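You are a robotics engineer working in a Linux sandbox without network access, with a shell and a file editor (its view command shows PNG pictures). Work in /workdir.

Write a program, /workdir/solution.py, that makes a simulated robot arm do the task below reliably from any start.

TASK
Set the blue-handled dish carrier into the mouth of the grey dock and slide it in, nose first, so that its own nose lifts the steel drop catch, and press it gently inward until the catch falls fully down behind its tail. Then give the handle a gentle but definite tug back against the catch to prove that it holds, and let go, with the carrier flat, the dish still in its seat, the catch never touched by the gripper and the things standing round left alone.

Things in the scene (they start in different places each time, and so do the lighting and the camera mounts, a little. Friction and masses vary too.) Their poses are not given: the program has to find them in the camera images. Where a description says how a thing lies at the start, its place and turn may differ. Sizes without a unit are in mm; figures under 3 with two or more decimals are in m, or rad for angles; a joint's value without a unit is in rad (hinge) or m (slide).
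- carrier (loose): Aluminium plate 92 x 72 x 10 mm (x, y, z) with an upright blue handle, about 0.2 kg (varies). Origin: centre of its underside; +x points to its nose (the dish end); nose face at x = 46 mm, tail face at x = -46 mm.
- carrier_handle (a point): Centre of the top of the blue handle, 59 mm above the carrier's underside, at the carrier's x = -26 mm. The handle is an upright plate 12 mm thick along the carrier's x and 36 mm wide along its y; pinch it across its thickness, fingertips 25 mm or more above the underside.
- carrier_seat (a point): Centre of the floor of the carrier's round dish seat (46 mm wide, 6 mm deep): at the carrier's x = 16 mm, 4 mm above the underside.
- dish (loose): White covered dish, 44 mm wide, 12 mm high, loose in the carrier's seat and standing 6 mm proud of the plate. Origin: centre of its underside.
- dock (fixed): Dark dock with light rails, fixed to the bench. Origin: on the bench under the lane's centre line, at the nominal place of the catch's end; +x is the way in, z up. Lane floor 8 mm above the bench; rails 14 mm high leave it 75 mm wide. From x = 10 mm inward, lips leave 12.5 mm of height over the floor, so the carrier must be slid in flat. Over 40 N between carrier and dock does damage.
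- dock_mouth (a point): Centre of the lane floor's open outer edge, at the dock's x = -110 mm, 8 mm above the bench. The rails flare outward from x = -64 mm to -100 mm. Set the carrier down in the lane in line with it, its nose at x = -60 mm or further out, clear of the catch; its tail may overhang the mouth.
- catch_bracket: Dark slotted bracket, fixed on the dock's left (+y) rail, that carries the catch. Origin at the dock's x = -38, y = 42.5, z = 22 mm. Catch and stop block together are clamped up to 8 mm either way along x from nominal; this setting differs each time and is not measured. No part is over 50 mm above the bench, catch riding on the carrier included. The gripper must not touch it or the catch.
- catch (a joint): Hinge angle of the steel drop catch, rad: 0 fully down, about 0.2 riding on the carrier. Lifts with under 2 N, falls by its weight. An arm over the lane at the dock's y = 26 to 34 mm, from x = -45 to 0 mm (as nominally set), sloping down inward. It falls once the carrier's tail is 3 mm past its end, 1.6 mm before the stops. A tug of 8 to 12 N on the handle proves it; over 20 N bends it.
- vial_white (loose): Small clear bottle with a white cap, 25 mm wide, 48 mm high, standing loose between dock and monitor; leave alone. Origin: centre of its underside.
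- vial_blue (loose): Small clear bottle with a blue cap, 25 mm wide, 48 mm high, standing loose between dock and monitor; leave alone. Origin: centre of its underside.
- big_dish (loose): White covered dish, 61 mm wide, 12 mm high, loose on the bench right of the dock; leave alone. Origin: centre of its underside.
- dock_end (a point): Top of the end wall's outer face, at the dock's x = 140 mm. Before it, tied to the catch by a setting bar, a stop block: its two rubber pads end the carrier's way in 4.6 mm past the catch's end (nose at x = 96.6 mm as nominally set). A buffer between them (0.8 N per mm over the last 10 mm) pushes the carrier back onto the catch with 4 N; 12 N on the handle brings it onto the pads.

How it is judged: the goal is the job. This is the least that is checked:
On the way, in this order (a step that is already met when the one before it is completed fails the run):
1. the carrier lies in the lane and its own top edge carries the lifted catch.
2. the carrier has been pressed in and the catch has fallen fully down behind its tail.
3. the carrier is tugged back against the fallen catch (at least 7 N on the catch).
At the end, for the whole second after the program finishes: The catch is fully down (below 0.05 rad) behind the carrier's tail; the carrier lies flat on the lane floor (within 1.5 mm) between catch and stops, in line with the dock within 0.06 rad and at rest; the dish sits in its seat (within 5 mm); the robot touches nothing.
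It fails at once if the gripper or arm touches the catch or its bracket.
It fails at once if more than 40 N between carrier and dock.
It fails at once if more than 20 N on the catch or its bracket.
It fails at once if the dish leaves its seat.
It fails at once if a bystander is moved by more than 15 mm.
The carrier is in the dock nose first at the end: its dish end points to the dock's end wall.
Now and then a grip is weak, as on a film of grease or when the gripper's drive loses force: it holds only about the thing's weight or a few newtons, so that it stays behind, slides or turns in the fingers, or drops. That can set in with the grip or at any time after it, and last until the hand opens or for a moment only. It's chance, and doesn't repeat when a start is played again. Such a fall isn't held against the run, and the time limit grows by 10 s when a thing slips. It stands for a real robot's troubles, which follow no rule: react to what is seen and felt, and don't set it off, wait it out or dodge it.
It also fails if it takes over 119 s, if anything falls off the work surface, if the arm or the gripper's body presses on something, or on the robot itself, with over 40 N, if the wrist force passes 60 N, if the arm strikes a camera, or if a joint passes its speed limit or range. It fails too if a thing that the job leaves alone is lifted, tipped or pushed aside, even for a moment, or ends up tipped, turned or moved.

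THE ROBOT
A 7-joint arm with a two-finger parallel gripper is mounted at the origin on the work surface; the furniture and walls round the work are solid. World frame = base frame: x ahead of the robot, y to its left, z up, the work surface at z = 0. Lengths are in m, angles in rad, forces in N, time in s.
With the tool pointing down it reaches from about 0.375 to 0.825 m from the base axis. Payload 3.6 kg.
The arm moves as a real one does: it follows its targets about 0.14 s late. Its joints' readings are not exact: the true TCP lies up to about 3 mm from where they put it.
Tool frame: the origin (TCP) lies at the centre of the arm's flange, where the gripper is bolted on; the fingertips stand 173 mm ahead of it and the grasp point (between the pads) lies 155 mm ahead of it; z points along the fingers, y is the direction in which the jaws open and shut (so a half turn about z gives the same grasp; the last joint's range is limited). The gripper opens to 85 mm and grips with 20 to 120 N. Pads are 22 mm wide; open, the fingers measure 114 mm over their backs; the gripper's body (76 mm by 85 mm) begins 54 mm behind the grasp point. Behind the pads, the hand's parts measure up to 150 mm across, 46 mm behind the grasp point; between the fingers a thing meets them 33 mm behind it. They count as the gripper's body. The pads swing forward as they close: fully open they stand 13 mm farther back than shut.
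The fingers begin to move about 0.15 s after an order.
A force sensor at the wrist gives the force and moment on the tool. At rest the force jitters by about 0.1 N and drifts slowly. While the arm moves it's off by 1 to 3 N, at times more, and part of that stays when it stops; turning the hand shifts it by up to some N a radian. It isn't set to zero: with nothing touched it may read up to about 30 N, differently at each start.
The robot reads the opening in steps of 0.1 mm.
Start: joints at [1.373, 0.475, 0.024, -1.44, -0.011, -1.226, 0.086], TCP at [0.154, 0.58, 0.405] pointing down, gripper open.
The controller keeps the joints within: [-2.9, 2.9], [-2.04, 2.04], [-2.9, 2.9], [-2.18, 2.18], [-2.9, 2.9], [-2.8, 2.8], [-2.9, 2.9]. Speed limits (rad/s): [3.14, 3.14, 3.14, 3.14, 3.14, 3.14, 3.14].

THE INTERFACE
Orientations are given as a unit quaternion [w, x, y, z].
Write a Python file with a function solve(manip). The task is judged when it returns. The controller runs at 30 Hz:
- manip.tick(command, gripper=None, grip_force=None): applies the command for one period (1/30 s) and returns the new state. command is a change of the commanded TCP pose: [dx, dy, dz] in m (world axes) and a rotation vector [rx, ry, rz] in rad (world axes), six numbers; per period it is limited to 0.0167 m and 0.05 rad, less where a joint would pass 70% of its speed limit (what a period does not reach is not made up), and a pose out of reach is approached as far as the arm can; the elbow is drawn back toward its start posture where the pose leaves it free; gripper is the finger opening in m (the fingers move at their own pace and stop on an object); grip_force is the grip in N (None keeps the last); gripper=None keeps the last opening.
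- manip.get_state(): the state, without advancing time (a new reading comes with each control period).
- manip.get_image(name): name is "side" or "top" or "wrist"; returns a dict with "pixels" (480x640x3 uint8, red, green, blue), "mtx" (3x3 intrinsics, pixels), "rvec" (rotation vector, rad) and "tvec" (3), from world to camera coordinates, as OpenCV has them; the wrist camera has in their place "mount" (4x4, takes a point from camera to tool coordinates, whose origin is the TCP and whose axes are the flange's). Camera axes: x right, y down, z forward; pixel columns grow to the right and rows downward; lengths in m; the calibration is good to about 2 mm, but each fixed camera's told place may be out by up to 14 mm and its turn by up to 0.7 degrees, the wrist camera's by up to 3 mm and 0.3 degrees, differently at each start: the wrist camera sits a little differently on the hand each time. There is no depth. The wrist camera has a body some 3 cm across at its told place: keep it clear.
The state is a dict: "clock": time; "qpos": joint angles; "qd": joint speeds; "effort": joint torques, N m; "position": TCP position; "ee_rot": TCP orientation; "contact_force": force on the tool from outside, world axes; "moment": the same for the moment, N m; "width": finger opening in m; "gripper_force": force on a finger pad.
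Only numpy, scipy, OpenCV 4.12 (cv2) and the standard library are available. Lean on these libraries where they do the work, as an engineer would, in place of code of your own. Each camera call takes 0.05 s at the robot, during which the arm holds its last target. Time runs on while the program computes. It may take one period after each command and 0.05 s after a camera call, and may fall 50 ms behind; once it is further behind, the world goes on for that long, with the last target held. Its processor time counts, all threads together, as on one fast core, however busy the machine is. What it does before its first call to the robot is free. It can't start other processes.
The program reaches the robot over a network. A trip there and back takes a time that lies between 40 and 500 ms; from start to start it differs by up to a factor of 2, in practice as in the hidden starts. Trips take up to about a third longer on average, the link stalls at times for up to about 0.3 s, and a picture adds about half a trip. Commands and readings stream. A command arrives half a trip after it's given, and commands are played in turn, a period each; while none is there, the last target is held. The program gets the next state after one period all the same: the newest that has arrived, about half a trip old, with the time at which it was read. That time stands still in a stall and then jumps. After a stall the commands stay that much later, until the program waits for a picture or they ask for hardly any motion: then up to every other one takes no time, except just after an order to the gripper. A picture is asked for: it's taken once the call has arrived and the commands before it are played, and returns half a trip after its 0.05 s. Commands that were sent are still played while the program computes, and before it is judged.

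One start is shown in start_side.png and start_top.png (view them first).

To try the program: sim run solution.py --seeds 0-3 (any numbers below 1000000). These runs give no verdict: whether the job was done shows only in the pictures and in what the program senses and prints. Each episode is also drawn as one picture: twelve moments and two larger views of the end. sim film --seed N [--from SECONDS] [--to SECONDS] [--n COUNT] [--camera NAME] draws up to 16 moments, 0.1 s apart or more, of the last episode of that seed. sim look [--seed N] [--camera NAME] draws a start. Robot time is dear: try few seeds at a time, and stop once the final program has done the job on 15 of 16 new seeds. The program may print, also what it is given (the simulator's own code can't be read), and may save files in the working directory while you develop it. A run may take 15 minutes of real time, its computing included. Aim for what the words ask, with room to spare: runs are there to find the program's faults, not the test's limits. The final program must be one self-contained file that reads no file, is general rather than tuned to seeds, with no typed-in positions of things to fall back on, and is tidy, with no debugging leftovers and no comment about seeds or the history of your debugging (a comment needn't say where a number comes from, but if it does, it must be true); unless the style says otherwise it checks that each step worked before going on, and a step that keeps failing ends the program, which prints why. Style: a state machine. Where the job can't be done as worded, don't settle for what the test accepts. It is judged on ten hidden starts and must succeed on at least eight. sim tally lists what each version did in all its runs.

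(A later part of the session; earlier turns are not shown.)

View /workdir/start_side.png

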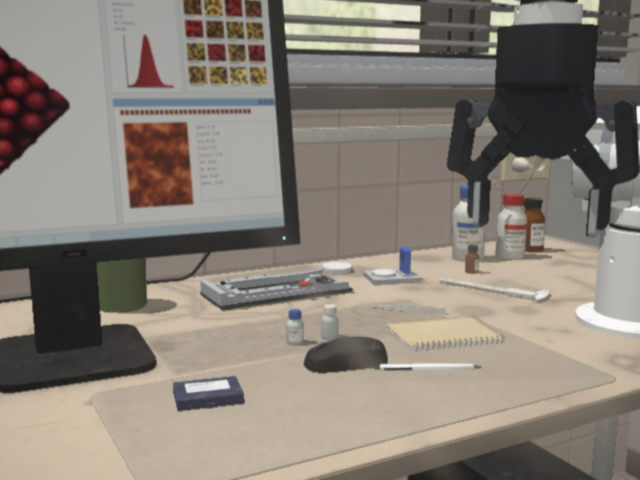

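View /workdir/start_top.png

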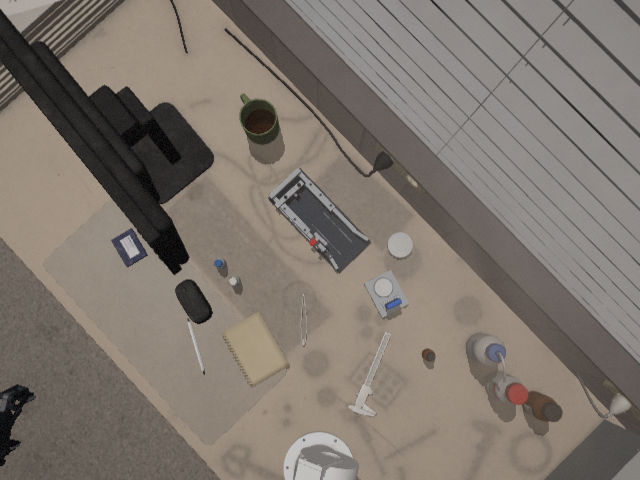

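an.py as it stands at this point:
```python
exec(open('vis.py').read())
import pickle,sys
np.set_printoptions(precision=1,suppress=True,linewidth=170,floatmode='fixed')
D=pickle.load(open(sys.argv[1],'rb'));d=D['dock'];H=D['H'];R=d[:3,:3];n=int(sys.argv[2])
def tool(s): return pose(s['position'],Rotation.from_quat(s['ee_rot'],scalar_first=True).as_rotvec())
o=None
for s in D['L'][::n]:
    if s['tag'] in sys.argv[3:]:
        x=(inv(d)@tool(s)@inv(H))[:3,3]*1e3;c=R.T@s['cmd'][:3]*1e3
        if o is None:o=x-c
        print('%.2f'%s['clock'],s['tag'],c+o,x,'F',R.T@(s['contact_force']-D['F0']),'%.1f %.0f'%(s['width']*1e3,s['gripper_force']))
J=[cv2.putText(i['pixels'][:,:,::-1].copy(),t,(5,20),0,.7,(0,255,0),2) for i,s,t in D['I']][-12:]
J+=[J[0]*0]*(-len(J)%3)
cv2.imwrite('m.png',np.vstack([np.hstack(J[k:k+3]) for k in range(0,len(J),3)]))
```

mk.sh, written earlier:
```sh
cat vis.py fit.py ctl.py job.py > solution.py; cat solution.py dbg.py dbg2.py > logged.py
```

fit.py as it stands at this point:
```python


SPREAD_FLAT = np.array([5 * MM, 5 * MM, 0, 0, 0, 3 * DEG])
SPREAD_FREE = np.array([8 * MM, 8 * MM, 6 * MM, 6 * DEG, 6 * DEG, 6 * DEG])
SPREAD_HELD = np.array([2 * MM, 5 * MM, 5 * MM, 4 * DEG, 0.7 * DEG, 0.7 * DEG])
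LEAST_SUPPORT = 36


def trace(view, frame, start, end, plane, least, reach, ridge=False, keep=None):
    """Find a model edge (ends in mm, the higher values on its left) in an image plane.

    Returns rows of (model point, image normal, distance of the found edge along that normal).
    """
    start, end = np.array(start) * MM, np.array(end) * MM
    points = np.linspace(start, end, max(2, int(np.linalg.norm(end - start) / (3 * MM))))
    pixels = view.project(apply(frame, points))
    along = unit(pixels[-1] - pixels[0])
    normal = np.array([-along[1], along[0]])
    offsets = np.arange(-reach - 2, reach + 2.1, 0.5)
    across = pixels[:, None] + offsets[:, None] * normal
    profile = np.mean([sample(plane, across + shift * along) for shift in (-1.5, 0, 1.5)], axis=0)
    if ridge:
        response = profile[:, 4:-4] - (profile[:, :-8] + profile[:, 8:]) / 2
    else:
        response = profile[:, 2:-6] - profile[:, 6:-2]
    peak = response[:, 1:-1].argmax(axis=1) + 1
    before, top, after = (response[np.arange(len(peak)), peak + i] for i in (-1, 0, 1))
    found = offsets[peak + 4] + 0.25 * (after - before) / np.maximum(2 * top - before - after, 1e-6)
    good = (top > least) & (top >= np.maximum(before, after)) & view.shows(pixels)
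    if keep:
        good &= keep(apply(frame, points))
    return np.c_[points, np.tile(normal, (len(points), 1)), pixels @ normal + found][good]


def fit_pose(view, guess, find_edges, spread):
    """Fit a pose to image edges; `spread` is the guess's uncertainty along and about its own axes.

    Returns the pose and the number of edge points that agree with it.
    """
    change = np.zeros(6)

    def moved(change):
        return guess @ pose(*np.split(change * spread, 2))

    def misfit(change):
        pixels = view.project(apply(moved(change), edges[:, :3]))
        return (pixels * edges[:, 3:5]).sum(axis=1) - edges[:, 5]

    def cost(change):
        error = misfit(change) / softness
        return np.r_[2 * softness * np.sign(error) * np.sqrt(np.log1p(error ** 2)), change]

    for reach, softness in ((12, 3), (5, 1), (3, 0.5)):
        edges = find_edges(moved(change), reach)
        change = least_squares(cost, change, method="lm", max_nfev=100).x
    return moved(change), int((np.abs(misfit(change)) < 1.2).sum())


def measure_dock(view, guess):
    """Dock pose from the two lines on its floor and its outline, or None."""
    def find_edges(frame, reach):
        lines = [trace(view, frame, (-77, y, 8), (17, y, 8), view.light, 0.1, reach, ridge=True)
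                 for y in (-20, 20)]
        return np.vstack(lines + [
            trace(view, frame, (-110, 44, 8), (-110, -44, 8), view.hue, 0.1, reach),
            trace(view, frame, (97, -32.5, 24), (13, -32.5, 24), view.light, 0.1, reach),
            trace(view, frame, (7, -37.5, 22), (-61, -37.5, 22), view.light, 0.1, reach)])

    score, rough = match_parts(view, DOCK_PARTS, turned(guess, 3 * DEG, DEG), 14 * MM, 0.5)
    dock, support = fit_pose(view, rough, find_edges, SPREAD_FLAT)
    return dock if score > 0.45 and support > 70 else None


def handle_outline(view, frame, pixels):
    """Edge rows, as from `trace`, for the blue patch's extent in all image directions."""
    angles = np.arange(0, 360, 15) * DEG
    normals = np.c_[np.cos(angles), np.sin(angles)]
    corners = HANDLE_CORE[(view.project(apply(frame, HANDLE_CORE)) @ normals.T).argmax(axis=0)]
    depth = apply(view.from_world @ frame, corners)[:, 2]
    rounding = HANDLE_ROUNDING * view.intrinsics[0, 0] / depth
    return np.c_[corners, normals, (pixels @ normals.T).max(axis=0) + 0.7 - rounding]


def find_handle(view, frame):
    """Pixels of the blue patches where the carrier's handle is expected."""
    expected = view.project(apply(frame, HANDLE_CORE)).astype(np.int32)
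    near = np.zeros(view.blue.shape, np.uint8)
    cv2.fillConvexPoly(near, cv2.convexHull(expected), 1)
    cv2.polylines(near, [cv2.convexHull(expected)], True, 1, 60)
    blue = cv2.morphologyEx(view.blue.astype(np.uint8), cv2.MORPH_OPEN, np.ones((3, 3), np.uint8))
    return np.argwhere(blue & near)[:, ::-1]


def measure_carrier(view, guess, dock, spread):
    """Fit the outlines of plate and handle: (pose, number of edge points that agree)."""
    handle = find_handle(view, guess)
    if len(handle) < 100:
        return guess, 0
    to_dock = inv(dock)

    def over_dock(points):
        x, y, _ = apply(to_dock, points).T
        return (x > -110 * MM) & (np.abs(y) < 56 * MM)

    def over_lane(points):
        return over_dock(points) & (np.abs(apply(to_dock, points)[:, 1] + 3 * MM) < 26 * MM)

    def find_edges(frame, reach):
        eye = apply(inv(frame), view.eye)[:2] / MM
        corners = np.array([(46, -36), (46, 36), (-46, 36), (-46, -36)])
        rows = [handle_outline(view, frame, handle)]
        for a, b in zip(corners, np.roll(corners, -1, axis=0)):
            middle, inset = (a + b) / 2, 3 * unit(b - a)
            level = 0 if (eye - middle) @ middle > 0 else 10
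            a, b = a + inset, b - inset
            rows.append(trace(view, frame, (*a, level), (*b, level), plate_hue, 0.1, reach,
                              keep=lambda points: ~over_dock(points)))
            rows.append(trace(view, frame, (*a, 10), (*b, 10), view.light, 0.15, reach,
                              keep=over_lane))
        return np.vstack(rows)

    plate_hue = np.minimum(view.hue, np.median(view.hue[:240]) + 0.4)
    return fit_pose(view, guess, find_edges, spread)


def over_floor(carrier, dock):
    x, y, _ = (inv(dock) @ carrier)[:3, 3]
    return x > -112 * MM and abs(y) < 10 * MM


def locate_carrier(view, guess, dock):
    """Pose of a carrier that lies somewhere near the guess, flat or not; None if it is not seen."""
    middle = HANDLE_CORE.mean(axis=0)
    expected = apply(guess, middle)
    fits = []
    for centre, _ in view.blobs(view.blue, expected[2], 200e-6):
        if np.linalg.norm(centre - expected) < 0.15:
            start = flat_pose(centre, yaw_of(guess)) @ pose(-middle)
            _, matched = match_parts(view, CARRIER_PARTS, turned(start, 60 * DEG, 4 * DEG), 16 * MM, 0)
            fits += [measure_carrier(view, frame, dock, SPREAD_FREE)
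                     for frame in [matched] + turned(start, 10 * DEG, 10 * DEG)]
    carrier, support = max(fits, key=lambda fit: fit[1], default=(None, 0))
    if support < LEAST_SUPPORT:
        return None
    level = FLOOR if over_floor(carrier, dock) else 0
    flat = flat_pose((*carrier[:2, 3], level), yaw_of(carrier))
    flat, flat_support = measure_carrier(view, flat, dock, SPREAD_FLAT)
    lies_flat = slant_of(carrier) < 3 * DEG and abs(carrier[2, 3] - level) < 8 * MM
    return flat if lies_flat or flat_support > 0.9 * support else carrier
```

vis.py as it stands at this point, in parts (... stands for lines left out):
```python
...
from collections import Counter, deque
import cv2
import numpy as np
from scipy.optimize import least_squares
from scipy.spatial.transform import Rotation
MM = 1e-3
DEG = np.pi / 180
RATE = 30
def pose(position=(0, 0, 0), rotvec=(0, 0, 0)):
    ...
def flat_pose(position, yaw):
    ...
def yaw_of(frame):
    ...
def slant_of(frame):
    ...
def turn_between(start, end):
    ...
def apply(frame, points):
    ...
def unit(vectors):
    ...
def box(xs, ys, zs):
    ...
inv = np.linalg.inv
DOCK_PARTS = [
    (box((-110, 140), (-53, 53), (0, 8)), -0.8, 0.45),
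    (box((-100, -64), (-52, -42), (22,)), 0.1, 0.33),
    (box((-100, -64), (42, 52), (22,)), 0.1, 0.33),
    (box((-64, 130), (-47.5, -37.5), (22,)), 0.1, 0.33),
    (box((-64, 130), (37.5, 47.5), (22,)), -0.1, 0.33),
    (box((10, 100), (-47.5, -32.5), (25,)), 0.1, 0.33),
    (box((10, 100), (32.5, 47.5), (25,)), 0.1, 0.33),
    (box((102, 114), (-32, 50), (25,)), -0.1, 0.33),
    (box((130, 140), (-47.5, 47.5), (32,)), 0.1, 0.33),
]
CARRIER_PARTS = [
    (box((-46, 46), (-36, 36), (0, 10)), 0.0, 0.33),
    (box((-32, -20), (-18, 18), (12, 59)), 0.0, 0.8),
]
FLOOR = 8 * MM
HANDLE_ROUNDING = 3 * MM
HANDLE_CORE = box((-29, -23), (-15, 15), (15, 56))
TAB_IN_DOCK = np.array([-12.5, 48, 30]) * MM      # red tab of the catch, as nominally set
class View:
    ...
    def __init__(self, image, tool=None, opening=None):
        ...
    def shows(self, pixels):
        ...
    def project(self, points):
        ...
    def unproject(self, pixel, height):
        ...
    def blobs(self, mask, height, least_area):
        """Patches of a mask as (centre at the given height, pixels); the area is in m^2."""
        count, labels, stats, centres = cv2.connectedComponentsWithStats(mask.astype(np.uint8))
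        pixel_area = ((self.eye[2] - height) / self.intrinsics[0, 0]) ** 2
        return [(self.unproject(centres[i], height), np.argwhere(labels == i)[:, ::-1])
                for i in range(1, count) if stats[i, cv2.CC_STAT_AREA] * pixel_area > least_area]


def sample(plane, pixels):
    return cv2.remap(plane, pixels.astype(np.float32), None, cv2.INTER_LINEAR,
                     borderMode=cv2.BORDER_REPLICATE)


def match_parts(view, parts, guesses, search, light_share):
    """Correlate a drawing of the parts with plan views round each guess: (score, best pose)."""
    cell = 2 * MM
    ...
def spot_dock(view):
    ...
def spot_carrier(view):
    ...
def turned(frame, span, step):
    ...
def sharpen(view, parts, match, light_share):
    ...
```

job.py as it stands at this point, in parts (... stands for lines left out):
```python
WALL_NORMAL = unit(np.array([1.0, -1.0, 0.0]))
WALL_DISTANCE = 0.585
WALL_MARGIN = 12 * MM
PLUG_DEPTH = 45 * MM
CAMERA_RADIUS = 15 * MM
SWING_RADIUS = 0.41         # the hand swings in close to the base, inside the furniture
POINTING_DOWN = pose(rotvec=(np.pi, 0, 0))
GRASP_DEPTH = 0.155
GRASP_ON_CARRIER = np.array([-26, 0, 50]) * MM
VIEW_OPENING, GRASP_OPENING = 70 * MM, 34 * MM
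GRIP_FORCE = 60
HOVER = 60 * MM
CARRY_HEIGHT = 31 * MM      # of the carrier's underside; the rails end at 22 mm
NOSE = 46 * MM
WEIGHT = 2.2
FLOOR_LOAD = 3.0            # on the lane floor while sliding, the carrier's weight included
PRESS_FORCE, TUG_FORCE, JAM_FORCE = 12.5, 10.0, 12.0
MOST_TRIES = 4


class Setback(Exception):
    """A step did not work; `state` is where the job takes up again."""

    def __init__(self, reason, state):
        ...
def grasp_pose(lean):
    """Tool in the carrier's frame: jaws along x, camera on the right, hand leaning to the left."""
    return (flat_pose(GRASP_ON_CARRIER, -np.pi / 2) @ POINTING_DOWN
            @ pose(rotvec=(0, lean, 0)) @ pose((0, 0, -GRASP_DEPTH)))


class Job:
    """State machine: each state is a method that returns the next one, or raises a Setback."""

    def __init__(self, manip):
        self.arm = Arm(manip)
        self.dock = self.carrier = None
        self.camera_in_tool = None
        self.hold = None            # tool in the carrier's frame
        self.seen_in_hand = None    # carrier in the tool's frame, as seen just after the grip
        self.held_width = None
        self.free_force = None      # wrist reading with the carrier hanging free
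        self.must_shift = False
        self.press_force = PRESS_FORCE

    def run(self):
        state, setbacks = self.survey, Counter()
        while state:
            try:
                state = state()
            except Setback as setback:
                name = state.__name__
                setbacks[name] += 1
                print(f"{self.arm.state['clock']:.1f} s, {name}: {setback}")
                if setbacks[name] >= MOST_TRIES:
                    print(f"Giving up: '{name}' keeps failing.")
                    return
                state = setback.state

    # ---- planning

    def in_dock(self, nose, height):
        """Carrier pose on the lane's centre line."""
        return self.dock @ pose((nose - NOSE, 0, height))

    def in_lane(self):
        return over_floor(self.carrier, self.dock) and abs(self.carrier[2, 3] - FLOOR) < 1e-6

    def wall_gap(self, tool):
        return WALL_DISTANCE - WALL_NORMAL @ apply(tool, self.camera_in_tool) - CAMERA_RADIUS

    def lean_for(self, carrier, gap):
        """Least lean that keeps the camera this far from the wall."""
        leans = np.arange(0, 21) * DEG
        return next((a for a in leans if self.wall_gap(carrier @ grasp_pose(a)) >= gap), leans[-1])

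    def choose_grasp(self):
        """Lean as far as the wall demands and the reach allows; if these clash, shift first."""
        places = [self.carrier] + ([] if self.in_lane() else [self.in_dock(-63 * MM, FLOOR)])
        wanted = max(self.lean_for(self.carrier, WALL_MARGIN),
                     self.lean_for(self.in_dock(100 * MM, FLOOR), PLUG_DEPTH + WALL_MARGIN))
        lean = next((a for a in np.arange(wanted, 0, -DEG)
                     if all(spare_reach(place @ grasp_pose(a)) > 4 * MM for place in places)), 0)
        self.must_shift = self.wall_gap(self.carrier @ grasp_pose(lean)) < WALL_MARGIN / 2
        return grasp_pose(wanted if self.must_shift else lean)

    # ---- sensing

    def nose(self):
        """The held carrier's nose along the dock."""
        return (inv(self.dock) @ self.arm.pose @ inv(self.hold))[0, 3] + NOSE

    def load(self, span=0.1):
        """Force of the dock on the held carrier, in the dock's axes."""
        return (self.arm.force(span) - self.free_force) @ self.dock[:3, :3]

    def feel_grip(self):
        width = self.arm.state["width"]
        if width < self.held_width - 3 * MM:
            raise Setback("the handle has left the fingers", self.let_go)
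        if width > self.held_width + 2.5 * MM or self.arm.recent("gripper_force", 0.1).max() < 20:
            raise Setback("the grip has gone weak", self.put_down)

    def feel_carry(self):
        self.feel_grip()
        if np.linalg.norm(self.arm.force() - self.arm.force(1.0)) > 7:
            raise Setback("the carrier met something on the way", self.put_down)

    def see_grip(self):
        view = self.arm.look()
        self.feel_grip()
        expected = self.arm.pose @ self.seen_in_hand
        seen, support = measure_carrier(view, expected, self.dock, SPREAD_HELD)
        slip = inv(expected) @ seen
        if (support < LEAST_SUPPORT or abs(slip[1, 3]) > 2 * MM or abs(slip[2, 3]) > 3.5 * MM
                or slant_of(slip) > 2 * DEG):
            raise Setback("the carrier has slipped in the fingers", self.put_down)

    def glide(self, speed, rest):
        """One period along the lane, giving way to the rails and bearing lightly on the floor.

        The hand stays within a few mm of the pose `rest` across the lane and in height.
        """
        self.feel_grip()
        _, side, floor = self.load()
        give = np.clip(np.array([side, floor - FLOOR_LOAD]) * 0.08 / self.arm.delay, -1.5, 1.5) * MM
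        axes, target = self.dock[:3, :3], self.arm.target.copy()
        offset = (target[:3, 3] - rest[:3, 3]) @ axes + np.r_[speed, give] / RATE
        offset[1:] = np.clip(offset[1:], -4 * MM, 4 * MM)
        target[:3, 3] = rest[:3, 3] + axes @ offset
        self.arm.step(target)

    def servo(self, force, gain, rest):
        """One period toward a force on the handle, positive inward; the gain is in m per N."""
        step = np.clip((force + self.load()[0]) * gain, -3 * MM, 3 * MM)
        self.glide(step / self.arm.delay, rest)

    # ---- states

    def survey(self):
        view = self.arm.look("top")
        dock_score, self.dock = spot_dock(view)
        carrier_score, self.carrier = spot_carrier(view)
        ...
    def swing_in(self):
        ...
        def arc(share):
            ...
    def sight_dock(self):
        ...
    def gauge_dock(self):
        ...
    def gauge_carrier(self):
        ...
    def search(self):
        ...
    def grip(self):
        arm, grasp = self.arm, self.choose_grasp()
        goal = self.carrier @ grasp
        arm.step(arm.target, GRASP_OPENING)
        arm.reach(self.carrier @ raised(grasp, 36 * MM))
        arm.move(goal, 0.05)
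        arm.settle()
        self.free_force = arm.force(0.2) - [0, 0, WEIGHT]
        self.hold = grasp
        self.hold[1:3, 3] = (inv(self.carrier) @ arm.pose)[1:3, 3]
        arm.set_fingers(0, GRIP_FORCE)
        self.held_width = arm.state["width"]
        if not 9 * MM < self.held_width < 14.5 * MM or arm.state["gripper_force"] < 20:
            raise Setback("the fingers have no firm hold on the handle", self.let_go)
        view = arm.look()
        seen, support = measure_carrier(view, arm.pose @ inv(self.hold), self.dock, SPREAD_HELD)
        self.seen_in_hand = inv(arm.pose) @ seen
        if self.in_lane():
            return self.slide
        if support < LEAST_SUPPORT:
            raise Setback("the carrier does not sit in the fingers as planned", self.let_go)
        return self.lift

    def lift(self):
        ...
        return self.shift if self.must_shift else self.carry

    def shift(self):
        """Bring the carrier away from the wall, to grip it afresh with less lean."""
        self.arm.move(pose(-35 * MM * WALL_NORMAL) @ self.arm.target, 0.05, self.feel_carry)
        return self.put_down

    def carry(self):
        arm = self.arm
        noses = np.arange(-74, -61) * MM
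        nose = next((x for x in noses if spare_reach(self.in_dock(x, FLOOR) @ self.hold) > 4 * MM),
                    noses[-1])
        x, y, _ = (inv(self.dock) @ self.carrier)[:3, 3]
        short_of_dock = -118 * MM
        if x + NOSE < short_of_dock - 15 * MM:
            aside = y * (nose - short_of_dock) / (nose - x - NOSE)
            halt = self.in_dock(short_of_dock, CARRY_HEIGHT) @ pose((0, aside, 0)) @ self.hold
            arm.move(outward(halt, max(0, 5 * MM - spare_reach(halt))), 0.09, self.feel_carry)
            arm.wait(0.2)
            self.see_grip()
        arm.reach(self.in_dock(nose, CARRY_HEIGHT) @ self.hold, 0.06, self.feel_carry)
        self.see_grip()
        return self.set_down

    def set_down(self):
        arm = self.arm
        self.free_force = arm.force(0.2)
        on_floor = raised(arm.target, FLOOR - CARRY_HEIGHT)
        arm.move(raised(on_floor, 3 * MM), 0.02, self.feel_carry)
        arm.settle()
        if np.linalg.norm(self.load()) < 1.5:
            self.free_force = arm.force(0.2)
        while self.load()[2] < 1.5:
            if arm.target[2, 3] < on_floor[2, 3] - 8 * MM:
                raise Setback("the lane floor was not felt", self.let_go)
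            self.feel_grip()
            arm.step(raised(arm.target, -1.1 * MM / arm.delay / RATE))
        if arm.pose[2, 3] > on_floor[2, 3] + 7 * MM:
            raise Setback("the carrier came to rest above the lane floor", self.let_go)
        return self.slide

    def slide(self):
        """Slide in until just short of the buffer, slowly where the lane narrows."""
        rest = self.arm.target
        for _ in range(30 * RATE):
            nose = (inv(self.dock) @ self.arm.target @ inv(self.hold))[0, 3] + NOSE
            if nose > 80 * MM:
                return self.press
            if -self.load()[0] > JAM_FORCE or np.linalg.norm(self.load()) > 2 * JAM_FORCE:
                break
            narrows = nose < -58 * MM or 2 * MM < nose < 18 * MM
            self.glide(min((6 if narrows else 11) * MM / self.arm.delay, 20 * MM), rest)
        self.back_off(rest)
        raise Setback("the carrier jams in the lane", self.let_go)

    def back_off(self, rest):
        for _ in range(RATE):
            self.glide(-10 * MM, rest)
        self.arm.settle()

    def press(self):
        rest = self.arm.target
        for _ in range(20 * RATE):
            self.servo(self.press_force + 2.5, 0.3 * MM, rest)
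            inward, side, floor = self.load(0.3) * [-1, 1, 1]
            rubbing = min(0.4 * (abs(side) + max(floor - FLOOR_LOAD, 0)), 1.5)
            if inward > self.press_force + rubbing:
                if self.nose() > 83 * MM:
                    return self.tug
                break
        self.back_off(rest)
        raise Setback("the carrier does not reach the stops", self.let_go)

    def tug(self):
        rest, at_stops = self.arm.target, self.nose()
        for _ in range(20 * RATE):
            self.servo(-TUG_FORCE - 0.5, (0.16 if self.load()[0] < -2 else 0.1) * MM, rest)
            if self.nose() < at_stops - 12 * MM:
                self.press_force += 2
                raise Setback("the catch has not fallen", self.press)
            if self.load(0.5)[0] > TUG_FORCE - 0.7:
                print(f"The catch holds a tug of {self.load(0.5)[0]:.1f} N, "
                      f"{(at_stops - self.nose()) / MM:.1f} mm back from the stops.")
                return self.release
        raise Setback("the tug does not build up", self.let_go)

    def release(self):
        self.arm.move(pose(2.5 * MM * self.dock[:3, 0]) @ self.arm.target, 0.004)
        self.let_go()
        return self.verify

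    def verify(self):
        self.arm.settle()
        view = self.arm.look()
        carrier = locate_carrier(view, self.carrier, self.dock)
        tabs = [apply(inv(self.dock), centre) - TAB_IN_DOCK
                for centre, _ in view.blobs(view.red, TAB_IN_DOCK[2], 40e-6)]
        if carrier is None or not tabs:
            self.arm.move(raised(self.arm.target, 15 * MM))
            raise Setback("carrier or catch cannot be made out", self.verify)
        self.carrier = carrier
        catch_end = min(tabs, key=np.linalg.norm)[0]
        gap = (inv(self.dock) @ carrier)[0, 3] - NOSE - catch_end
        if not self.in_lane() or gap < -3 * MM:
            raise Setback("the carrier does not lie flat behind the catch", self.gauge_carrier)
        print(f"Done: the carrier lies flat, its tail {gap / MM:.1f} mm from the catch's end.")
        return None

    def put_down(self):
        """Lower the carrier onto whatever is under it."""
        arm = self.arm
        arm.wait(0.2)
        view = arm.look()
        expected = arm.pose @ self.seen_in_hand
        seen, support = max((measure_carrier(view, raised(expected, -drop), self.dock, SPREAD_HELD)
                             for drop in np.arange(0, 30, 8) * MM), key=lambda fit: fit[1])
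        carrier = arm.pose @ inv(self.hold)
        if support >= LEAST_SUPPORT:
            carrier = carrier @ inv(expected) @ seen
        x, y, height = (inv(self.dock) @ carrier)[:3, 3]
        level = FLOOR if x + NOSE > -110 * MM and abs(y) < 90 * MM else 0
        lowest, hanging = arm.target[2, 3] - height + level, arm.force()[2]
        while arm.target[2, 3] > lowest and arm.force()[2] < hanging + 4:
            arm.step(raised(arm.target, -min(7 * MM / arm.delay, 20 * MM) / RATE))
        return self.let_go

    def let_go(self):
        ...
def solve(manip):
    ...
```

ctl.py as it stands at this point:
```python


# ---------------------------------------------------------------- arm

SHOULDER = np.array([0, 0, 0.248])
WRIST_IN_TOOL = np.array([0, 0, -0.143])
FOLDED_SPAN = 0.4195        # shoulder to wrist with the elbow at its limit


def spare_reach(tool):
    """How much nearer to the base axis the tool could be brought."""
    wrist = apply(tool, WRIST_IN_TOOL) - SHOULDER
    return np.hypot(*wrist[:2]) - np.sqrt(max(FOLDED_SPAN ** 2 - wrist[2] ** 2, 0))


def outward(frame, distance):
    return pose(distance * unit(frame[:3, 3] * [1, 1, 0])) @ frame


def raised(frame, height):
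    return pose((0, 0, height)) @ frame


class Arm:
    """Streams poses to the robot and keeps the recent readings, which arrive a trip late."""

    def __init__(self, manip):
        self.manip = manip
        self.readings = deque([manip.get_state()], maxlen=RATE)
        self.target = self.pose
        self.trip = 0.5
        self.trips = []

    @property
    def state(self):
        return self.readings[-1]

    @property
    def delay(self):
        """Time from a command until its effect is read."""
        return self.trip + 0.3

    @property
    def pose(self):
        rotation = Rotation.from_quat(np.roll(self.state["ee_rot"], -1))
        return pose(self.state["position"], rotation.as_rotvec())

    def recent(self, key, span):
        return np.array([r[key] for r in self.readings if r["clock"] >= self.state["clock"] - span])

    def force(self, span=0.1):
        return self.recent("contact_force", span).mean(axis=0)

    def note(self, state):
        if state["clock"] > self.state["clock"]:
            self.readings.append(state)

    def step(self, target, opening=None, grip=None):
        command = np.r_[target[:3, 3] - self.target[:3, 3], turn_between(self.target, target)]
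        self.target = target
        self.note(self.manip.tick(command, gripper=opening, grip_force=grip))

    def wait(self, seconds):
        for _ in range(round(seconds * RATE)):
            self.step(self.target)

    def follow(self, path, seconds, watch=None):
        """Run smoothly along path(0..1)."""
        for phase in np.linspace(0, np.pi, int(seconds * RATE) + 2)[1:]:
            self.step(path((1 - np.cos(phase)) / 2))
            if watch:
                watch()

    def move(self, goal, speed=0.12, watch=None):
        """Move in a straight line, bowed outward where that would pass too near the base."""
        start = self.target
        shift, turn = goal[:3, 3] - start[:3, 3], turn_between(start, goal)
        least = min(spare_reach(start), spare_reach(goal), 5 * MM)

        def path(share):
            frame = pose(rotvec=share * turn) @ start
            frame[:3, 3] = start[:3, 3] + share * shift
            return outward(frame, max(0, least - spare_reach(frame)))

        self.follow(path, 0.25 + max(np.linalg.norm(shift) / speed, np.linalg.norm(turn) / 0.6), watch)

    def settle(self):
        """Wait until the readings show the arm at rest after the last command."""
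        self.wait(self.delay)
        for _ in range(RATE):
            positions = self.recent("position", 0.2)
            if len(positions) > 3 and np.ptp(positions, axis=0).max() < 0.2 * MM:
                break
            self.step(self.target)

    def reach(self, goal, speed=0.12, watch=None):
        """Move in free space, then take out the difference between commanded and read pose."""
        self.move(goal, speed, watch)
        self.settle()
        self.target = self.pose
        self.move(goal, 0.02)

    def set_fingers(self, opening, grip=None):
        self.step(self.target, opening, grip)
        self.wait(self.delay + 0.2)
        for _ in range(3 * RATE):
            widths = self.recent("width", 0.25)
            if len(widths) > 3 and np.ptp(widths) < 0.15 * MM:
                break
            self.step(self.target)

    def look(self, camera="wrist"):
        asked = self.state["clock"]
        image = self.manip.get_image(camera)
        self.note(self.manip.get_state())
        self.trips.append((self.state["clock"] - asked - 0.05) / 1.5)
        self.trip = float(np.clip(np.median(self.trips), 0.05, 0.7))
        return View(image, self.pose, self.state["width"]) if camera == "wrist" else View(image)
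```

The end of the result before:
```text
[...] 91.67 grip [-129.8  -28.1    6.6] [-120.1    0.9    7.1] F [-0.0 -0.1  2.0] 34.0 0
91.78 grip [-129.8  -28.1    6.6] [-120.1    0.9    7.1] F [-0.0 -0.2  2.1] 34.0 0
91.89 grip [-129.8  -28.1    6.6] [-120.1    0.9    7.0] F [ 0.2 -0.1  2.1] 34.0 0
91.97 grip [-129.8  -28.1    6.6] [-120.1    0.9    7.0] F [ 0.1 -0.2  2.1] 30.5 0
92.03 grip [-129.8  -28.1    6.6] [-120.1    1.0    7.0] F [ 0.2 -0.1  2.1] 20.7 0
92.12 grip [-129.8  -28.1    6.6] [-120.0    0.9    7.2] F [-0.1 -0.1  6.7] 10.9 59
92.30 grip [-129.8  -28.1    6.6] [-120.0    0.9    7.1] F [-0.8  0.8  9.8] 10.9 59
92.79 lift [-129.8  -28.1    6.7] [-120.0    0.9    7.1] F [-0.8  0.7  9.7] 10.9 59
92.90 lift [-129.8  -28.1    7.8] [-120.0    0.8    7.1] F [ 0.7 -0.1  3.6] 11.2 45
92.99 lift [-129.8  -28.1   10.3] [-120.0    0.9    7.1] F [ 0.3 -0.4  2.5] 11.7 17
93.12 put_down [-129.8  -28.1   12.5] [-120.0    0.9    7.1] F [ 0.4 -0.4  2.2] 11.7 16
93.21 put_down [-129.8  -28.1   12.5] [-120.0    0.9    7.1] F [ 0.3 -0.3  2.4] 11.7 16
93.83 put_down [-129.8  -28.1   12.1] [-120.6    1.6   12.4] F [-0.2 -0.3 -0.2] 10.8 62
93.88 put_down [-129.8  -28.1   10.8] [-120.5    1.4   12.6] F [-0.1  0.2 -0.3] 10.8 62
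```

```bash
cd /workdir; python3 - <<'E'
import re
def sub(s,a,b,new):
    i=s.index(a); j=s.index(b,i) if b else len(s); return s[:i]+new+s[j:]
s=open('fit.py').read()
s=sub(s,'def handle_outline','def find_handle','''def handle_outline(view, frame, extent):
    """Edge rows, as from `trace`, for the handle's extent in the image."""
    corners = HANDLE_CORE[(view.project(apply(frame, HANDLE_CORE)) @ COMPASS.T).argmax(axis=0)]
    depth = apply(view.from_world @ frame, corners)[:, 2]
    rounding = HANDLE_ROUNDING * view.intrinsics[0, 0] / depth
    return np.c_[corners, COMPASS, extent + 0.7 - rounding]


''')
s=sub(s,'def find_handle','def measure_carrier','''def handle_extent(view, frame):
    """How far the blue of the handle reaches in each COMPASS direction, in pixels; or None."""
    expected = cv2.convexHull(view.project(apply(frame, HANDLE_CORE)).astype(np.int32))
    near = np.zeros(view.blue.shape, np.uint8)
    cv2.fillConvexPoly(near, expected, 1)
    cv2.polylines(near, [expected], True, 1, 60)
    blue = cv2.morphologyEx(view.blue.astype(np.uint8), cv2.MORPH_OPEN, np.ones((3, 3), np.uint8))
    pixels = np.argwhere(blue & near)[:, ::-1]
    return (pixels @ COMPASS.T).max(axis=0) if len(pixels) > 100 else None


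''')
s=s.replace('''    handle = find_handle(view, guess)
    if len(handle) < 100:''','''    handle = handle_extent(view, guess)
    if handle is None:''')
s=s.replace("LEAST_SUPPORT = 36\n","SPREAD_LANE = np.array([8 * MM, 2 * MM, 3 * MM, 0, 0, DEG])\nLEAST_SUPPORT = 30\nCOMPASS = np.array([(np.cos(angle), np.sin(angle)) for angle in np.arange(0, 360, 15) * DEG])\n")
s=sub(s,'def locate_carrier',None,'''def between_rails(carrier, dock):
    """Whether the carrier is so far in that the lane holds it flat and it must not be lifted."""
    x, y, _ = (inv(dock) @ carrier)[:3, 3]
    return x > -96 * MM and abs(y) < 10 * MM


def locate_carrier(view, guess, dock):
    """Pose of a carrier that lies somewhere near the guess, flat or not; None if it is not seen."""
    middle = HANDLE_CORE.mean(axis=0)
    expected = apply(guess, middle)
    fits = []
    for centre in view.blobs(view.blue, expected[2], 200e-6):
        if np.linalg.norm(centre - expected) > 0.15:
            continue
        start = flat_pose(centre, yaw_of(guess)) @ pose(-middle)
        if between_rails(start, dock):
            fits.append(measure_carrier(view, start, dock, SPREAD_LANE))
            continue
        _, matched = match_parts(view, CARRIER_PARTS, turned(start, 60 * DEG, 4 * DEG), 16 * MM, 0)
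        fits += [measure_carrier(view, frame, dock, SPREAD_FREE)
                 for frame in [matched] + turned(start, 10 * DEG, 10 * DEG)]
    carrier, support = max(fits, key=lambda fit: fit[1], default=(None, 0))
    if support < LEAST_SUPPORT:
        return None
    if between_rails(carrier, dock):
        return dock @ pose(((inv(dock) @ carrier)[0, 3], 0, FLOOR))
    level = FLOOR if over_floor(carrier, dock) else 0
    if slant_of(carrier) > 3 * DEG or carrier[2, 3] > level + 8 * MM:
        return carrier
    flat = flat_pose((*carrier[:2, 3], level), yaw_of(carrier))
    return measure_carrier(view, flat, dock, SPREAD_FLAT)[0]
''')
open('fit.py','w').write(s)

s=open('vis.py').read()
s=sub(s,'        """Patches of a mask','\n\ndef sample','''        """Centres, at the given height, of a mask's patches above an area in m^2."""
        _, _, stats, centres = cv2.connectedComponentsWithStats(mask.astype(np.uint8))
        areas = stats[1:, cv2.CC_STAT_AREA] * ((self.eye[2] - height) / self.intrinsics[0, 0]) ** 2
        return [self.unproject(centre, height) for centre in centres[1:][areas > least_area]]
''').replace("for centre, _ in","for centre in")
open('vis.py','w').write(s)

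s=open('job.py').read().replace("for centre, _ in","for centre in")
s=s.replace("FLOOR_LOAD = 3.0            # on the lane floor while sliding, the carrier's weight included","FLOOR_LOAD = 2.0            # on the lane floor while sliding, the carrier's weight included")
s=s.replace("NOSE = 46 * MM\n","NOSE = 46 * MM\nAPPROACH = -86 * MM         # the nose's place in the dock where the descent begins\n")
s=s.replace("        self.seen_in_hand = None    # carrier in the tool's frame, as seen just after the grip\n","        self.held_extent = None     # the handle's outline in the picture, just after the grip\n")
s=s.replace("self.must_shift = False","self.wanted_shift = 0")
s=sub(s,"    def in_lane","    def wall_gap",'''    def in_lane(self):
        return between_rails(self.carrier, self.dock)

''')
s=sub(s,"    def choose_grasp","    # ---- sensing",'''    def choose_grasp(self):
        """Lean as far as the wall demands and the reach allows; if these clash, shift first."""
        places = [self.carrier] + ([] if self.in_lane() else [self.in_dock(APPROACH, CARRY_HEIGHT)])
        wanted = max(self.lean_for(self.carrier, WALL_MARGIN),
                     self.lean_for(self.in_dock(100 * MM, FLOOR), PLUG_DEPTH + WALL_MARGIN))
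        leans = np.arange(wanted, -10 * DEG, -DEG)
        lean = next((a for a in leans if all(spare_reach(p @ grasp_pose(a)) > 0 for p in places)),
                    leans[-1])
        lacking = WALL_MARGIN - self.wall_gap(self.carrier @ grasp_pose(lean))
        self.wanted_shift = lacking + 3 * MM if lacking > WALL_MARGIN / 3 else 0
        return grasp_pose(wanted if self.wanted_shift else lean)

''')
s=sub(s,"    def nose","    def load",'''    def nose(self, tool):
        """Place of the held carrier's nose along the dock."""
        return (inv(self.dock) @ tool @ inv(self.hold))[0, 3] + NOSE

''').replace("self.nose()","self.nose(self.arm.pose)")
s=s.replace('''        if width > self.held_width + 2.5 * MM or self.arm.recent("gripper_force", 0.1).max() < 20:''','''        squeeze = self.arm.recent("gripper_force", 0.1).max()
        if width > self.held_width + 2.5 * MM or squeeze < GRIP_FORCE / 2:''')
s=sub(s,"    def see_grip","    # ---- states",'''    def see_handle(self):
        view = self.arm.look()
        return handle_extent(view, self.arm.pose @ inv(self.hold))

    def see_grip(self):
        extent = self.see_handle()
        self.feel_grip()
        if extent is None or np.abs(extent - self.held_extent).max() > 3.5:
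            raise Setback("the carrier has slipped in the fingers", self.put_down)

    # ---- moving in contact

    def glide(self, speed, rest):
        """One period along the lane, giving way to the rails and bearing lightly on the floor.

        The hand stays within a few mm of the pose `rest` across the lane and in height. Drag on
        the carrier bends the arm downward, which adds drag, so a high floor load slows the advance.
        """
        self.feel_grip()
        _, side, floor = self.load()
        if speed > 0:
            speed *= np.interp(floor, (5, 12), (1, 0.25))
        give = np.clip(0.08 * np.array([side, floor - FLOOR_LOAD]), (-0.7, -0.5), 0.7)
        if floor > -1.5:
            give[1] = max(give[1], -0.12)
        axes, target = self.dock[:3, :3], self.arm.target.copy()
        offset = (target[:3, 3] - rest[:3, 3]) @ axes
        offset += np.r_[speed, give * MM / self.arm.delay] / RATE
        offset[1:] = np.clip(offset[1:], -4 * MM, 4 * MM)
        target[:3, 3] = rest[:3, 3] + axes @ offset
        self.arm.step(target)

    def servo(self, force, gain, rest):
        """One period toward a force on the handle, positive inward; the gain is in m per N."""
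        step = np.clip((force + self.load()[0]) * gain, -3 * MM, 3 * MM)
        self.glide(step / self.arm.delay, rest)

    def back_off(self, rest):
        for _ in range(RATE):
            self.glide(-8 * MM, rest)
        self.arm.settle()

''')
s=sub(s,'''        if not 9 * MM < self''',"    def lift",'''        self.held_extent = self.see_handle()
        if (not 9 * MM < self.held_width < 14.5 * MM or self.held_extent is None
                or arm.state["gripper_force"] < GRIP_FORCE / 2):
            raise Setback("the fingers have no firm hold on the handle", self.let_go)
        return self.slide if self.in_lane() else self.lift

''')
s=s.replace("self.must_shift","self.wanted_shift").replace("self.arm.move(pose(-35 * MM * WALL_NORMAL) @ self.arm.target, 0.05, self.feel_carry)","goal = pose(-self.wanted_shift * WALL_NORMAL) @ self.arm.target\n        self.arm.move(goal, 0.05, self.feel_carry)")
s=sub(s,"    def carry","    def press",'''    def carry(self):
        """Go to above the mouth, with a look at the grip before the carrier is over the dock."""
        arm = self.arm
        x, y, _ = (inv(self.dock) @ self.carrier)[:3, 3]
        short_of_dock = -120 * MM
        if x + NOSE < short_of_dock - 15 * MM:
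            aside = y * (APPROACH - short_of_dock) / (APPROACH - x - NOSE)
            halt = self.in_dock(short_of_dock, CARRY_HEIGHT) @ pose((0, aside, 0)) @ self.hold
            arm.move(outward(halt, max(0, -spare_reach(halt))), 0.09, self.feel_carry)
            arm.wait(0.2)
            self.see_grip()
        arm.reach(self.in_dock(APPROACH, CARRY_HEIGHT) @ self.hold, 0.06, self.feel_carry)
        self.see_grip()
        return self.set_down

    def set_down(self):
        """Land while moving inward, so that no joint has to reverse, and stick, on the floor."""
        arm = self.arm
        arm.wait(0.2)
        self.free_force = arm.force(0.2)
        height = CARRY_HEIGHT - FLOOR
        on_floor = arm.target[2, 3] - height
        while self.load()[2] < (1.5 if height < 6 * MM else 4):
            if height < -7 * MM:
                raise Setback("the lane floor was not felt", self.let_go)
            self.feel_grip()
            sink = np.clip(height - 2 * MM, 0.8 * MM, 7 * MM) / arm.delay / RATE
            inward = max(0.4 * sink, 1.2 * MM / arm.delay / RATE)
            arm.step(pose(self.dock[:3, :3] @ [inward, 0, -sink]) @ arm.target)
            height -= sink
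        if arm.pose[2, 3] > on_floor + 9 * MM:
            arm.move(arm.pose, 0.05)
            raise Setback("the carrier came to rest above the lane floor", self.let_go)
        arm.step(raised(arm.target, 0.6 * MM))
        return self.slide

    def slide(self):
        """Slide in until just short of the buffer; slowly at first, and where the lips begin."""
        arm = self.arm
        rest, start = arm.target, self.nose(arm.pose)
        for _ in range(35 * RATE):
            nose = self.nose(arm.target)
            if nose > 80 * MM:
                return self.press
            if -self.load()[0] > JAM_FORCE or np.linalg.norm(self.load()) > 2 * JAM_FORCE:
                break
            stride = np.interp(nose / MM, (-8, 4, 16, 28, 66, 80), (9, 6, 6, 9, 9, 3)) * MM
            ramp = 3 * MM + 0.8 * max(self.nose(arm.pose) - start, 0)
            self.glide(min(stride / arm.delay, ramp), rest)
        self.back_off(rest)
        raise Setback("the carrier jams in the lane", self.let_go)

''')
s=s.replace("12.5, 10.0, 12.0","12.5, 10.0, 14.0")
s=sub(s,"    def tug","    def release",'''    def tug(self):
        rest, at_stops = self.arm.target, self.nose(self.arm.pose)
        for _ in range(20 * RATE):
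            self.servo(-TUG_FORCE - 2, (0.16 if self.load()[0] < -2 else 0.12) * MM, rest)
            pull, way_back = self.load(0.4)[0], at_stops - self.nose(self.arm.pose)
            if way_back > 12 * MM:
                self.press_force += 2
                raise Setback("the catch has not fallen", self.press)
            if pull > TUG_FORCE - 0.5:
                print(f"The catch holds {pull:.1f} N, {way_back / MM:.1f} mm back from the stops.")
                return self.release
        raise Setback("the tug does not build up", self.let_go)

''')
s=s.replace('"the carrier does not lie flat behind the catch"','"the carrier does not lie behind the catch"').replace("the carrier lies flat, its tail {gap / MM:.1f} mm from the catch's end","the carrier lies in the lane, its tail {gap / MM:.1f} mm from the catch")
s=sub(s,"        expected = arm.pose @ self.seen_in_hand","        x, y, height",'''        held = arm.pose @ inv(self.hold)
        seen, support = max((measure_carrier(view, raised(held, -drop), self.dock, SPREAD_HELD)
                             for drop in np.arange(0, 30, 8) * MM), key=lambda fit: fit[1])
        sunk = support >= LEAST_SUPPORT and seen[2, 3] < held[2, 3] - 4 * MM
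''').replace("(inv(self.dock) @ carrier)[:3, 3]\n        level","(inv(self.dock) @ (seen if sunk else held))[:3, 3]\n        level")
open('job.py','w').write(s)
s=open('ctl.py').read()
s=s.replace("return self.trip + 0.3","return max(self.trip + 0.3, 0.5)")
open('ctl.py','w').write(s)
E
sh mk.sh; sim run logged.py --seeds 15;  sim run logged.py --seeds 21; python3 an.py d/r523821.pkl 10 set_down slide press tug release
```

```text
seed 15: ran (63.25 s, 0.52 s of it while the program computed)
  peaks (forces smoothed over 0.04 s; joint_speed as a share of its limit): {'wrist_N': 14.63, 'joint_speed': 0.24}
  printed:
    The catch holds 9.5 N, 6.6 mm back from the stops.
    Done: the carrier lies in the lane, its tail 0.3 mm from the catch.
    survey 0 sight_dock 6 gauge_dock 6 gauge_carrier 10 grip 15 lift 20 carry 21 set_down 27 slide 32 press 45 tug 52 release 58 let_go 59 verify 61
    trip 0.25 lean 4 q4 -2.142 gap 0.029
    set_down [-0.9 -0.6 -0.8]..[0.4 0.4 2.2] | slide [-4.3 -0.9 -0.7]..[0.3 2.1 9.7] | press [-14.6  -0.9  -0.7]..[0.2 4.  9. ] | tug [-14.5  -2.5  -2. ]..[9.8 2.3 6.9] | release [ 9.8 -1.4  0.7]..[10.2 -1.   1.3] | verify [-0.3 -0.7  2.3]..[0.8 0.1 2.8]
    /workdir/d/r523821.pkl
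seed 15 drawn, picture: /workdir/pics/film_7_15.png
1 run
seed 21: ran (79.31 s, 0.8 s of it while the program computed)
  peaks (forces smoothed over 0.04 s; joint_speed as a share of its limit): {'wrist_N': 19.81, 'joint_speed': 0.24}
  printed:
    The catch holds 9.5 N, 5.8 mm back from the stops.
    Done: the carrier lies in the lane, its tail 0.3 mm from the catch.
    survey 0 sight_dock 6 gauge_dock 6 gauge_carrier 10 grip 14 lift 20 shift 21 put_down 22 (70 [-0.4  0.6  0.5] 0.8) (69 [-0.5  0.6  8.7] 0.9) (69 [-0.5  0.6 16.6] 0.9) (68 [-0.4  0.6 24.8] 2.3) let_go 25 gauge_carrier 27 grip 29 lift 34 carry 36 set_down 40 slide 44 press 57 tug 63 release 73 let_go 74 verify 76
    trip 0.27 lean 6 q4 -2.090 gap 0.011
    set_down [-2.1 -0.3 -0.3]..[0.3 1.9 5. ] | slide [-10.   -0.8  -0.8]..[ 0.4  5.7 13.1] | press [-14.9  -0.9  -0.7]..[-0.2  5.6 10.3] | tug [-16.   -5.7  -7.1]..[10.   7.4 12.8] | release [ 9.7 -2.9  1.3]..[10.4 -2.1  1.8] | verify [-0.5 -0.5  1.8]..[0.4 0.3 2.9]
    /workdir/d/r556907.pkl
seed 21 drawn, picture: /workdir/pics/film_8_21.png
1 run
27.62 set_down [-131.6    0.1   30.9] [-131.6    0.1   30.9] F [ 0.1  0.0 -0.1] 10.9 60
27.93 set_down [-130.0    0.1   26.9] [-131.6    0.1   30.8] F [ 0.2 -0.1 -0.1] 10.9 60
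28.29 set_down [-128.4    0.1   22.8] [-130.8    0.2   27.9] F [-0.2 -0.1 -0.0] 10.9 60
28.64 set_down [-126.8    0.1   18.8] [-129.2   -0.3   23.7] F [-0.2  0.2  0.1] 10.9 60
28.95 set_down [-125.3    0.1   15.1] [-127.5   -0.0   19.9] F [-0.0 -0.2  0.2] 10.9 60
29.28 set_down [-124.5    0.1   13.0] [-125.6   -0.0   16.0] F [-0.3 -0.2 -0.0] 10.9 60
29.61 set_down [-123.8    0.1   11.8] [-124.7    0.1   13.3] F [-0.2 -0.2 -0.0] 10.9 60
29.95 set_down [-123.1    0.1   11.1] [-123.8    0.0   11.8] F [-0.3 -0.1  0.2] 10.9 60
30.28 set_down [-122.4    0.1   10.6] [-123.0    0.2   10.8] F [ 0.1 -0.1  0.2] 10.9 60
30.62 set_down [-121.7    0.1   10.2] [-122.1    0.3   10.2] F [-0.1 -0.3 -0.2] 10.9 60
30.93 set_down [-121.0    0.1    9.7] [-121.4    0.3    9.8] F [-0.1 -0.2  0.2] 10.9 60
31.27 set_down [-120.3    0.1    9.3] [-120.9    0.1    9.4] F [ 0.2 -0.1 -0.2] 10.9 60
31.62 set_down [-119.6    0.1    8.8] [-120.2    0.1    8.9] F [ 0.0 -0.3  0.2] 10.9 60
31.97 set_down [-119.0    0.1    9.0] [-119.9    0.2    8.5] F [-0.8  0.4  2.2] 10.9 60
32.27 slide [-118.1    0.1    9.1] [-120.0    0.3    8.3] F [-2.1  1.5  9.1] 10.9 61
32.57 slide [-117.2    0.1    9.3] [-118.5   -0.7    8.5] F [0.1 0.0 0.8] 10.9 60
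32.94 slide [-115.5    0.1    9.2] [-116.8   -0.4    8.8] F [-0.0  0.1 -0.0] 10.9 59
33.30 slide [-113.5    0.1    9.1] [-115.5    0.0    8.8] F [ 0.0 -0.2  0.2] 10.9 59
33.61 slide [-111.2    0.1    9.1] [-113.9   -0.0    8.7] F [-0.1 -0.3  0.2] 10.9 59
33.95 slide [-108.4    0.1    9.0] [-111.7   -0.1    8.7] F [-0.2 -0.3 -0.2] 10.9 59
34.26 slide [-104.8    0.1    8.9] [-109.0    0.1    8.6] F [-0.6  0.1  0.3] 10.9 59
34.60 slide [-100.6    0.1    8.9] [-106.3    0.1    8.5] F [ 0.0 -0.3  0.5] 10.9 59
34.92 slide [-95.8   0.1   8.8] [-103.8    0.1    8.5] F [-0.2 -0.1  0.8] 10.9 60
35.28 slide [-90.6   0.1   8.8] [-100.7   -0.6    8.4] F [-2.9  0.1  3.3] 10.9 60
35.58 slide [-85.4   0.1   8.8] [-95.2  -0.2   8.4] F [-2.6 -0.1  5.1] 10.9 60
35.96 slide [-80.7   0.0   9.0] [-88.9   0.1   8.4] F [-4.3  0.0  7.0] 10.9 61
36.20 slide [-76.6   0.0   9.2] [-84.9   0.1   8.4] F [-3.8  0.0  6.5] 10.9 60
36.61 slide [-71.9   0.0   9.3] [-78.8   0.3   8.5] F [-0.3 -0.3  0.6] 10.9 59
36.97 slide [-66.7   0.0   9.3] [-75.0  -0.2   8.8] F [-0.4 -0.1 -0.1] 10.9 59
37.30 slide [-61.6   0.0   9.2] [-70.6  -0.0   8.9] F [-0.1  0.1 -0.1] 10.9 59
37.62 slide [-56.4   0.0   9.1] [-66.3   0.4   8.7] F [-0.6 -0.6 -0.2] 10.9 59
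37.97 slide [-51.3  -0.0   9.1] [-60.7   0.4   8.7] F [-0.5 -0.7 -0.2] 10.9 59
38.27 slide [-46.8  -0.0   9.0] [-55.6   0.1   8.7] F [-0.4 -0.5 -0.0] 10.9 59
38.62 slide [-42.9  -0.1   8.9] [-50.4  -0.0   8.6] F [-0.5 -0.1  0.2] 10.9 59
38.96 slide [-39.4  -0.1   8.9] [-45.9  -0.1   8.6] F [-0.8 -0.4  0.8] 10.9 60
39.29 slide [-36.0  -0.1   8.8] [-42.2  -0.1   8.5] F [-1.0 -0.0  1.5] 10.9 60
39.58 slide [-32.5  -0.1   8.8] [-39.2  -0.1   8.4] F [-1.4 -0.3  2.2] 10.9 60
39.94 slide [-29.1  -0.1   8.8] [-35.5  -0.1   8.4] F [-2.5 -0.3  3.3] 10.9 60
40.28 slide [-25.3  -0.1   8.9] [-32.0  -0.2   8.4] F [-3.0 -0.3  4.8] 10.9 60
40.61 slide [-20.9  -0.1   9.1] [-28.5  -0.1   8.4] F [-3.2 -0.4  4.7] 10.9 60
40.91 slide [-15.9  -0.1   9.2] [-24.8   0.0   8.4] F [-1.6 -0.3  3.2] 10.9 60
41.28 slide [-10.8  -0.2   9.1] [-19.7   0.1   8.5] F [-0.1 -0.2 -0.7] 10.9 59
41.62 slide [-5.6 -0.2  9.1] [-14.8  -0.1   8.7] F [ 0.1  0.1 -0.0] 10.9 59
41.97 slide [-0.4 -0.2  9.0] [-9.5 -0.1  8.7] F [-0.4 -0.1 -0.2] 10.9 59
42.30 slide [ 4.7 -0.2  8.9] [-4.4 -0.2  8.6] F [-0.2 -0.4 -0.7] 10.9 59
42.62 slide [ 9.9 -0.2  8.9] [ 0.7 -0.2  8.5] F [-0.3 -0.0 -0.5] 10.9 59
42.93 slide [15.1 -0.2  8.8] [ 5.4 -0.2  8.5] F [-0.3 -0.3 -0.5] 10.9 59
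43.30 slide [20.2 -0.2  8.7] [11.1 -0.2  8.4] F [-1.3 -0.5  0.7] 10.9 59
43.58 slide [24.9 -0.2  8.7] [15.5 -0.3  8.4] F [-1.2 -0.5  1.2] 10.9 60
43.94 slide [28.5 -0.2  8.7] [20.9 -0.3  8.3] F [-2.2 -0.2  2.8] 10.9 60
44.29 slide [31.3 -0.2  8.8] [25.5 -0.4  8.3] F [-3.6 -0.3  5.4] 10.9 60
44.63 slide [33.3 -0.3  8.9] [29.1 -0.4  8.3] F [-4.1 -0.4  6.8] 10.9 60
44.94 press [34.8 -0.3  9.1] [31.7 -0.3  8.3] F [-3.6 -0.6  6.0] 10.9 60
45.30 press [36.4 -0.3  9.3] [34.2 -0.0  8.3] F [-1.4 -0.7  1.8] 10.9 60
45.57 press [38.1 -0.3  9.2] [35.3  0.2  8.5] F [-0.2 -0.0 -0.3] 10.9 59
45.97 press [39.9 -0.3  9.2] [37.0 -0.2  8.8] F [ 0.0 -0.4 -0.5] 10.9 59
46.27 press [41.6 -0.4  9.1] [38.5 -0.3  8.8] F [-0.1  0.0 -0.3] 10.9 59
46.62 press [43.3 -0.4  9.0] [40.0 -0.4  8.7] F [-1.2  0.2 -0.3] 10.9 59
46.96 press [45.0 -0.4  9.0] [41.7 -0.4  8.6] F [-2.5 -0.2  0.9] 10.9 59
47.30 press [46.7 -0.4  8.9] [43.4 -0.4  8.5] F [-3.9 -0.1  1.6] 10.9 59
47.57 press [48.5 -0.4  8.9] [44.8 -0.4  8.5] F [-5.1 -0.1  1.9] 10.9 60
47.98 press [50.1 -0.4  8.9] [46.6 -0.5  8.4] F [-6.0 -0.0  3.7] 10.9 60
48.27 press [51.6 -0.4  9.1] [47.6 -0.5  8.4] F [-7.4  0.1  5.2] 10.9 60
48.58 press [52.7 -0.3  9.2] [48.5 -0.5  8.4] F [-8.9  1.1  6.0] 10.9 60
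48.95 press [53.5 -0.3  9.4] [48.6 -0.7  8.5] F [-11.1   3.0   8.4] 10.9 61
49.31 press [53.8 -0.1  9.7] [48.7 -0.9  8.5] F [-12.6   3.5   8.3] 10.9 61
49.61 press [54.1  0.1 10.0] [48.7 -1.0  8.7] F [-13.2   3.4   7.6] 10.9 61
49.92 press [54.3  0.2 10.3] [48.8 -1.0  8.8] F [-13.0   3.1   6.6] 10.9 61
50.30 press [54.6  0.3 10.5] [48.8 -1.0  8.8] F [-13.3   3.0   6.2] 10.9 61
50.57 press [54.9  0.5 10.7] [48.8 -1.0  8.9] F [-13.4   2.9   6.1] 10.9 61
50.97 press [55.2  0.6 10.8] [48.9 -1.1  9.0] F [-13.4   2.8   5.6] 10.9 60
51.23 press [55.4  0.7 11.0] [48.9 -1.1  9.1] F [-13.5   3.0   5.3] 10.9 60
51.63 press [55.6  0.9 11.1] [49.0 -1.2  9.2] F [-13.8   2.9   4.9] 10.9 60
51.97 press [55.9  1.0 11.3] [49.0 -1.2  9.2] F [-13.7   2.6   4.7] 10.9 60
52.29 press [56.0  1.1 11.4] [49.0 -1.1  9.3] F [-13.9   2.1   4.3] 10.9 60
52.62 tug [54.5  1.2 11.5] [49.0 -1.1  9.4] F [-14.2   2.2   4.2] 10.9 60
52.96 tug [52.8  1.3 11.6] [49.0 -1.1  9.4] F [-14.2   2.0   4.3] 10.9 60
53.28 tug [51.1  1.4 11.7] [49.0 -1.1  9.3] F [-13.3   1.6   5.1] 10.9 61
53.63 tug [49.3  1.4 11.9] [48.8 -1.0  8.9] F [-9.7  0.2  4.2] 10.9 60
53.95 tug [47.6  1.4 11.9] [48.2 -0.8  9.0] F [-7.4 -0.3  1.5] 10.9 60
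54.26 tug [45.9  1.4 11.9] [47.2 -0.7  9.1] F [-6.5 -1.0  0.6] 10.9 60
54.62 tug [44.2  1.3 11.8] [46.0 -0.6  9.1] F [-5.0 -1.4  0.2] 10.9 60
54.97 tug [42.7  1.3 11.8] [45.1  1.3 10.2] F [-4.0 -1.9 -1.0] 10.9 58
55.29 tug [41.3  1.2 11.6] [44.3  2.7 11.2] F [-3.5 -1.8 -1.2] 10.9 58
55.62 tug [40.0  1.1 11.5] [43.5  2.5 11.4] F [ 0.5 -0.1 -1.3] 10.8 58
55.97 tug [39.2  1.1 11.4] [43.3  1.5 11.5] F [ 1.2 -0.1  0.7] 10.8 58
56.28 tug [38.6  1.0 11.4] [42.8  2.3 11.7] F [ 6.1 -2.5  1.2] 10.8 58
56.58 tug [38.2  0.9 11.3] [42.6  2.4 11.9] F [ 8.2 -1.9  0.4] 10.8 58
56.95 tug [38.0  0.9 11.2] [42.5  2.4 11.9] F [ 8.6 -1.6  0.5] 10.8 58
57.27 tug [37.7  0.8 11.2] [42.5  2.4 11.9] F [ 8.9 -1.4  0.6] 10.8 58
57.61 tug [37.5  0.7 11.1] [42.4  2.4 11.9] F [ 9.1 -1.3  1.1] 10.8 59
57.96 tug [37.4  0.7 11.1] [42.4  2.3 11.9] F [ 9.7 -1.0  0.8] 10.8 58
58.27 release [38.0  0.7 11.1] [42.3  2.2 11.9] F [10.0 -1.3  0.9] 10.8 58
58.56 release [39.3  0.7 11.1] [42.3  2.2 11.9] F [10.1 -1.0  0.9] 10.8 58
```

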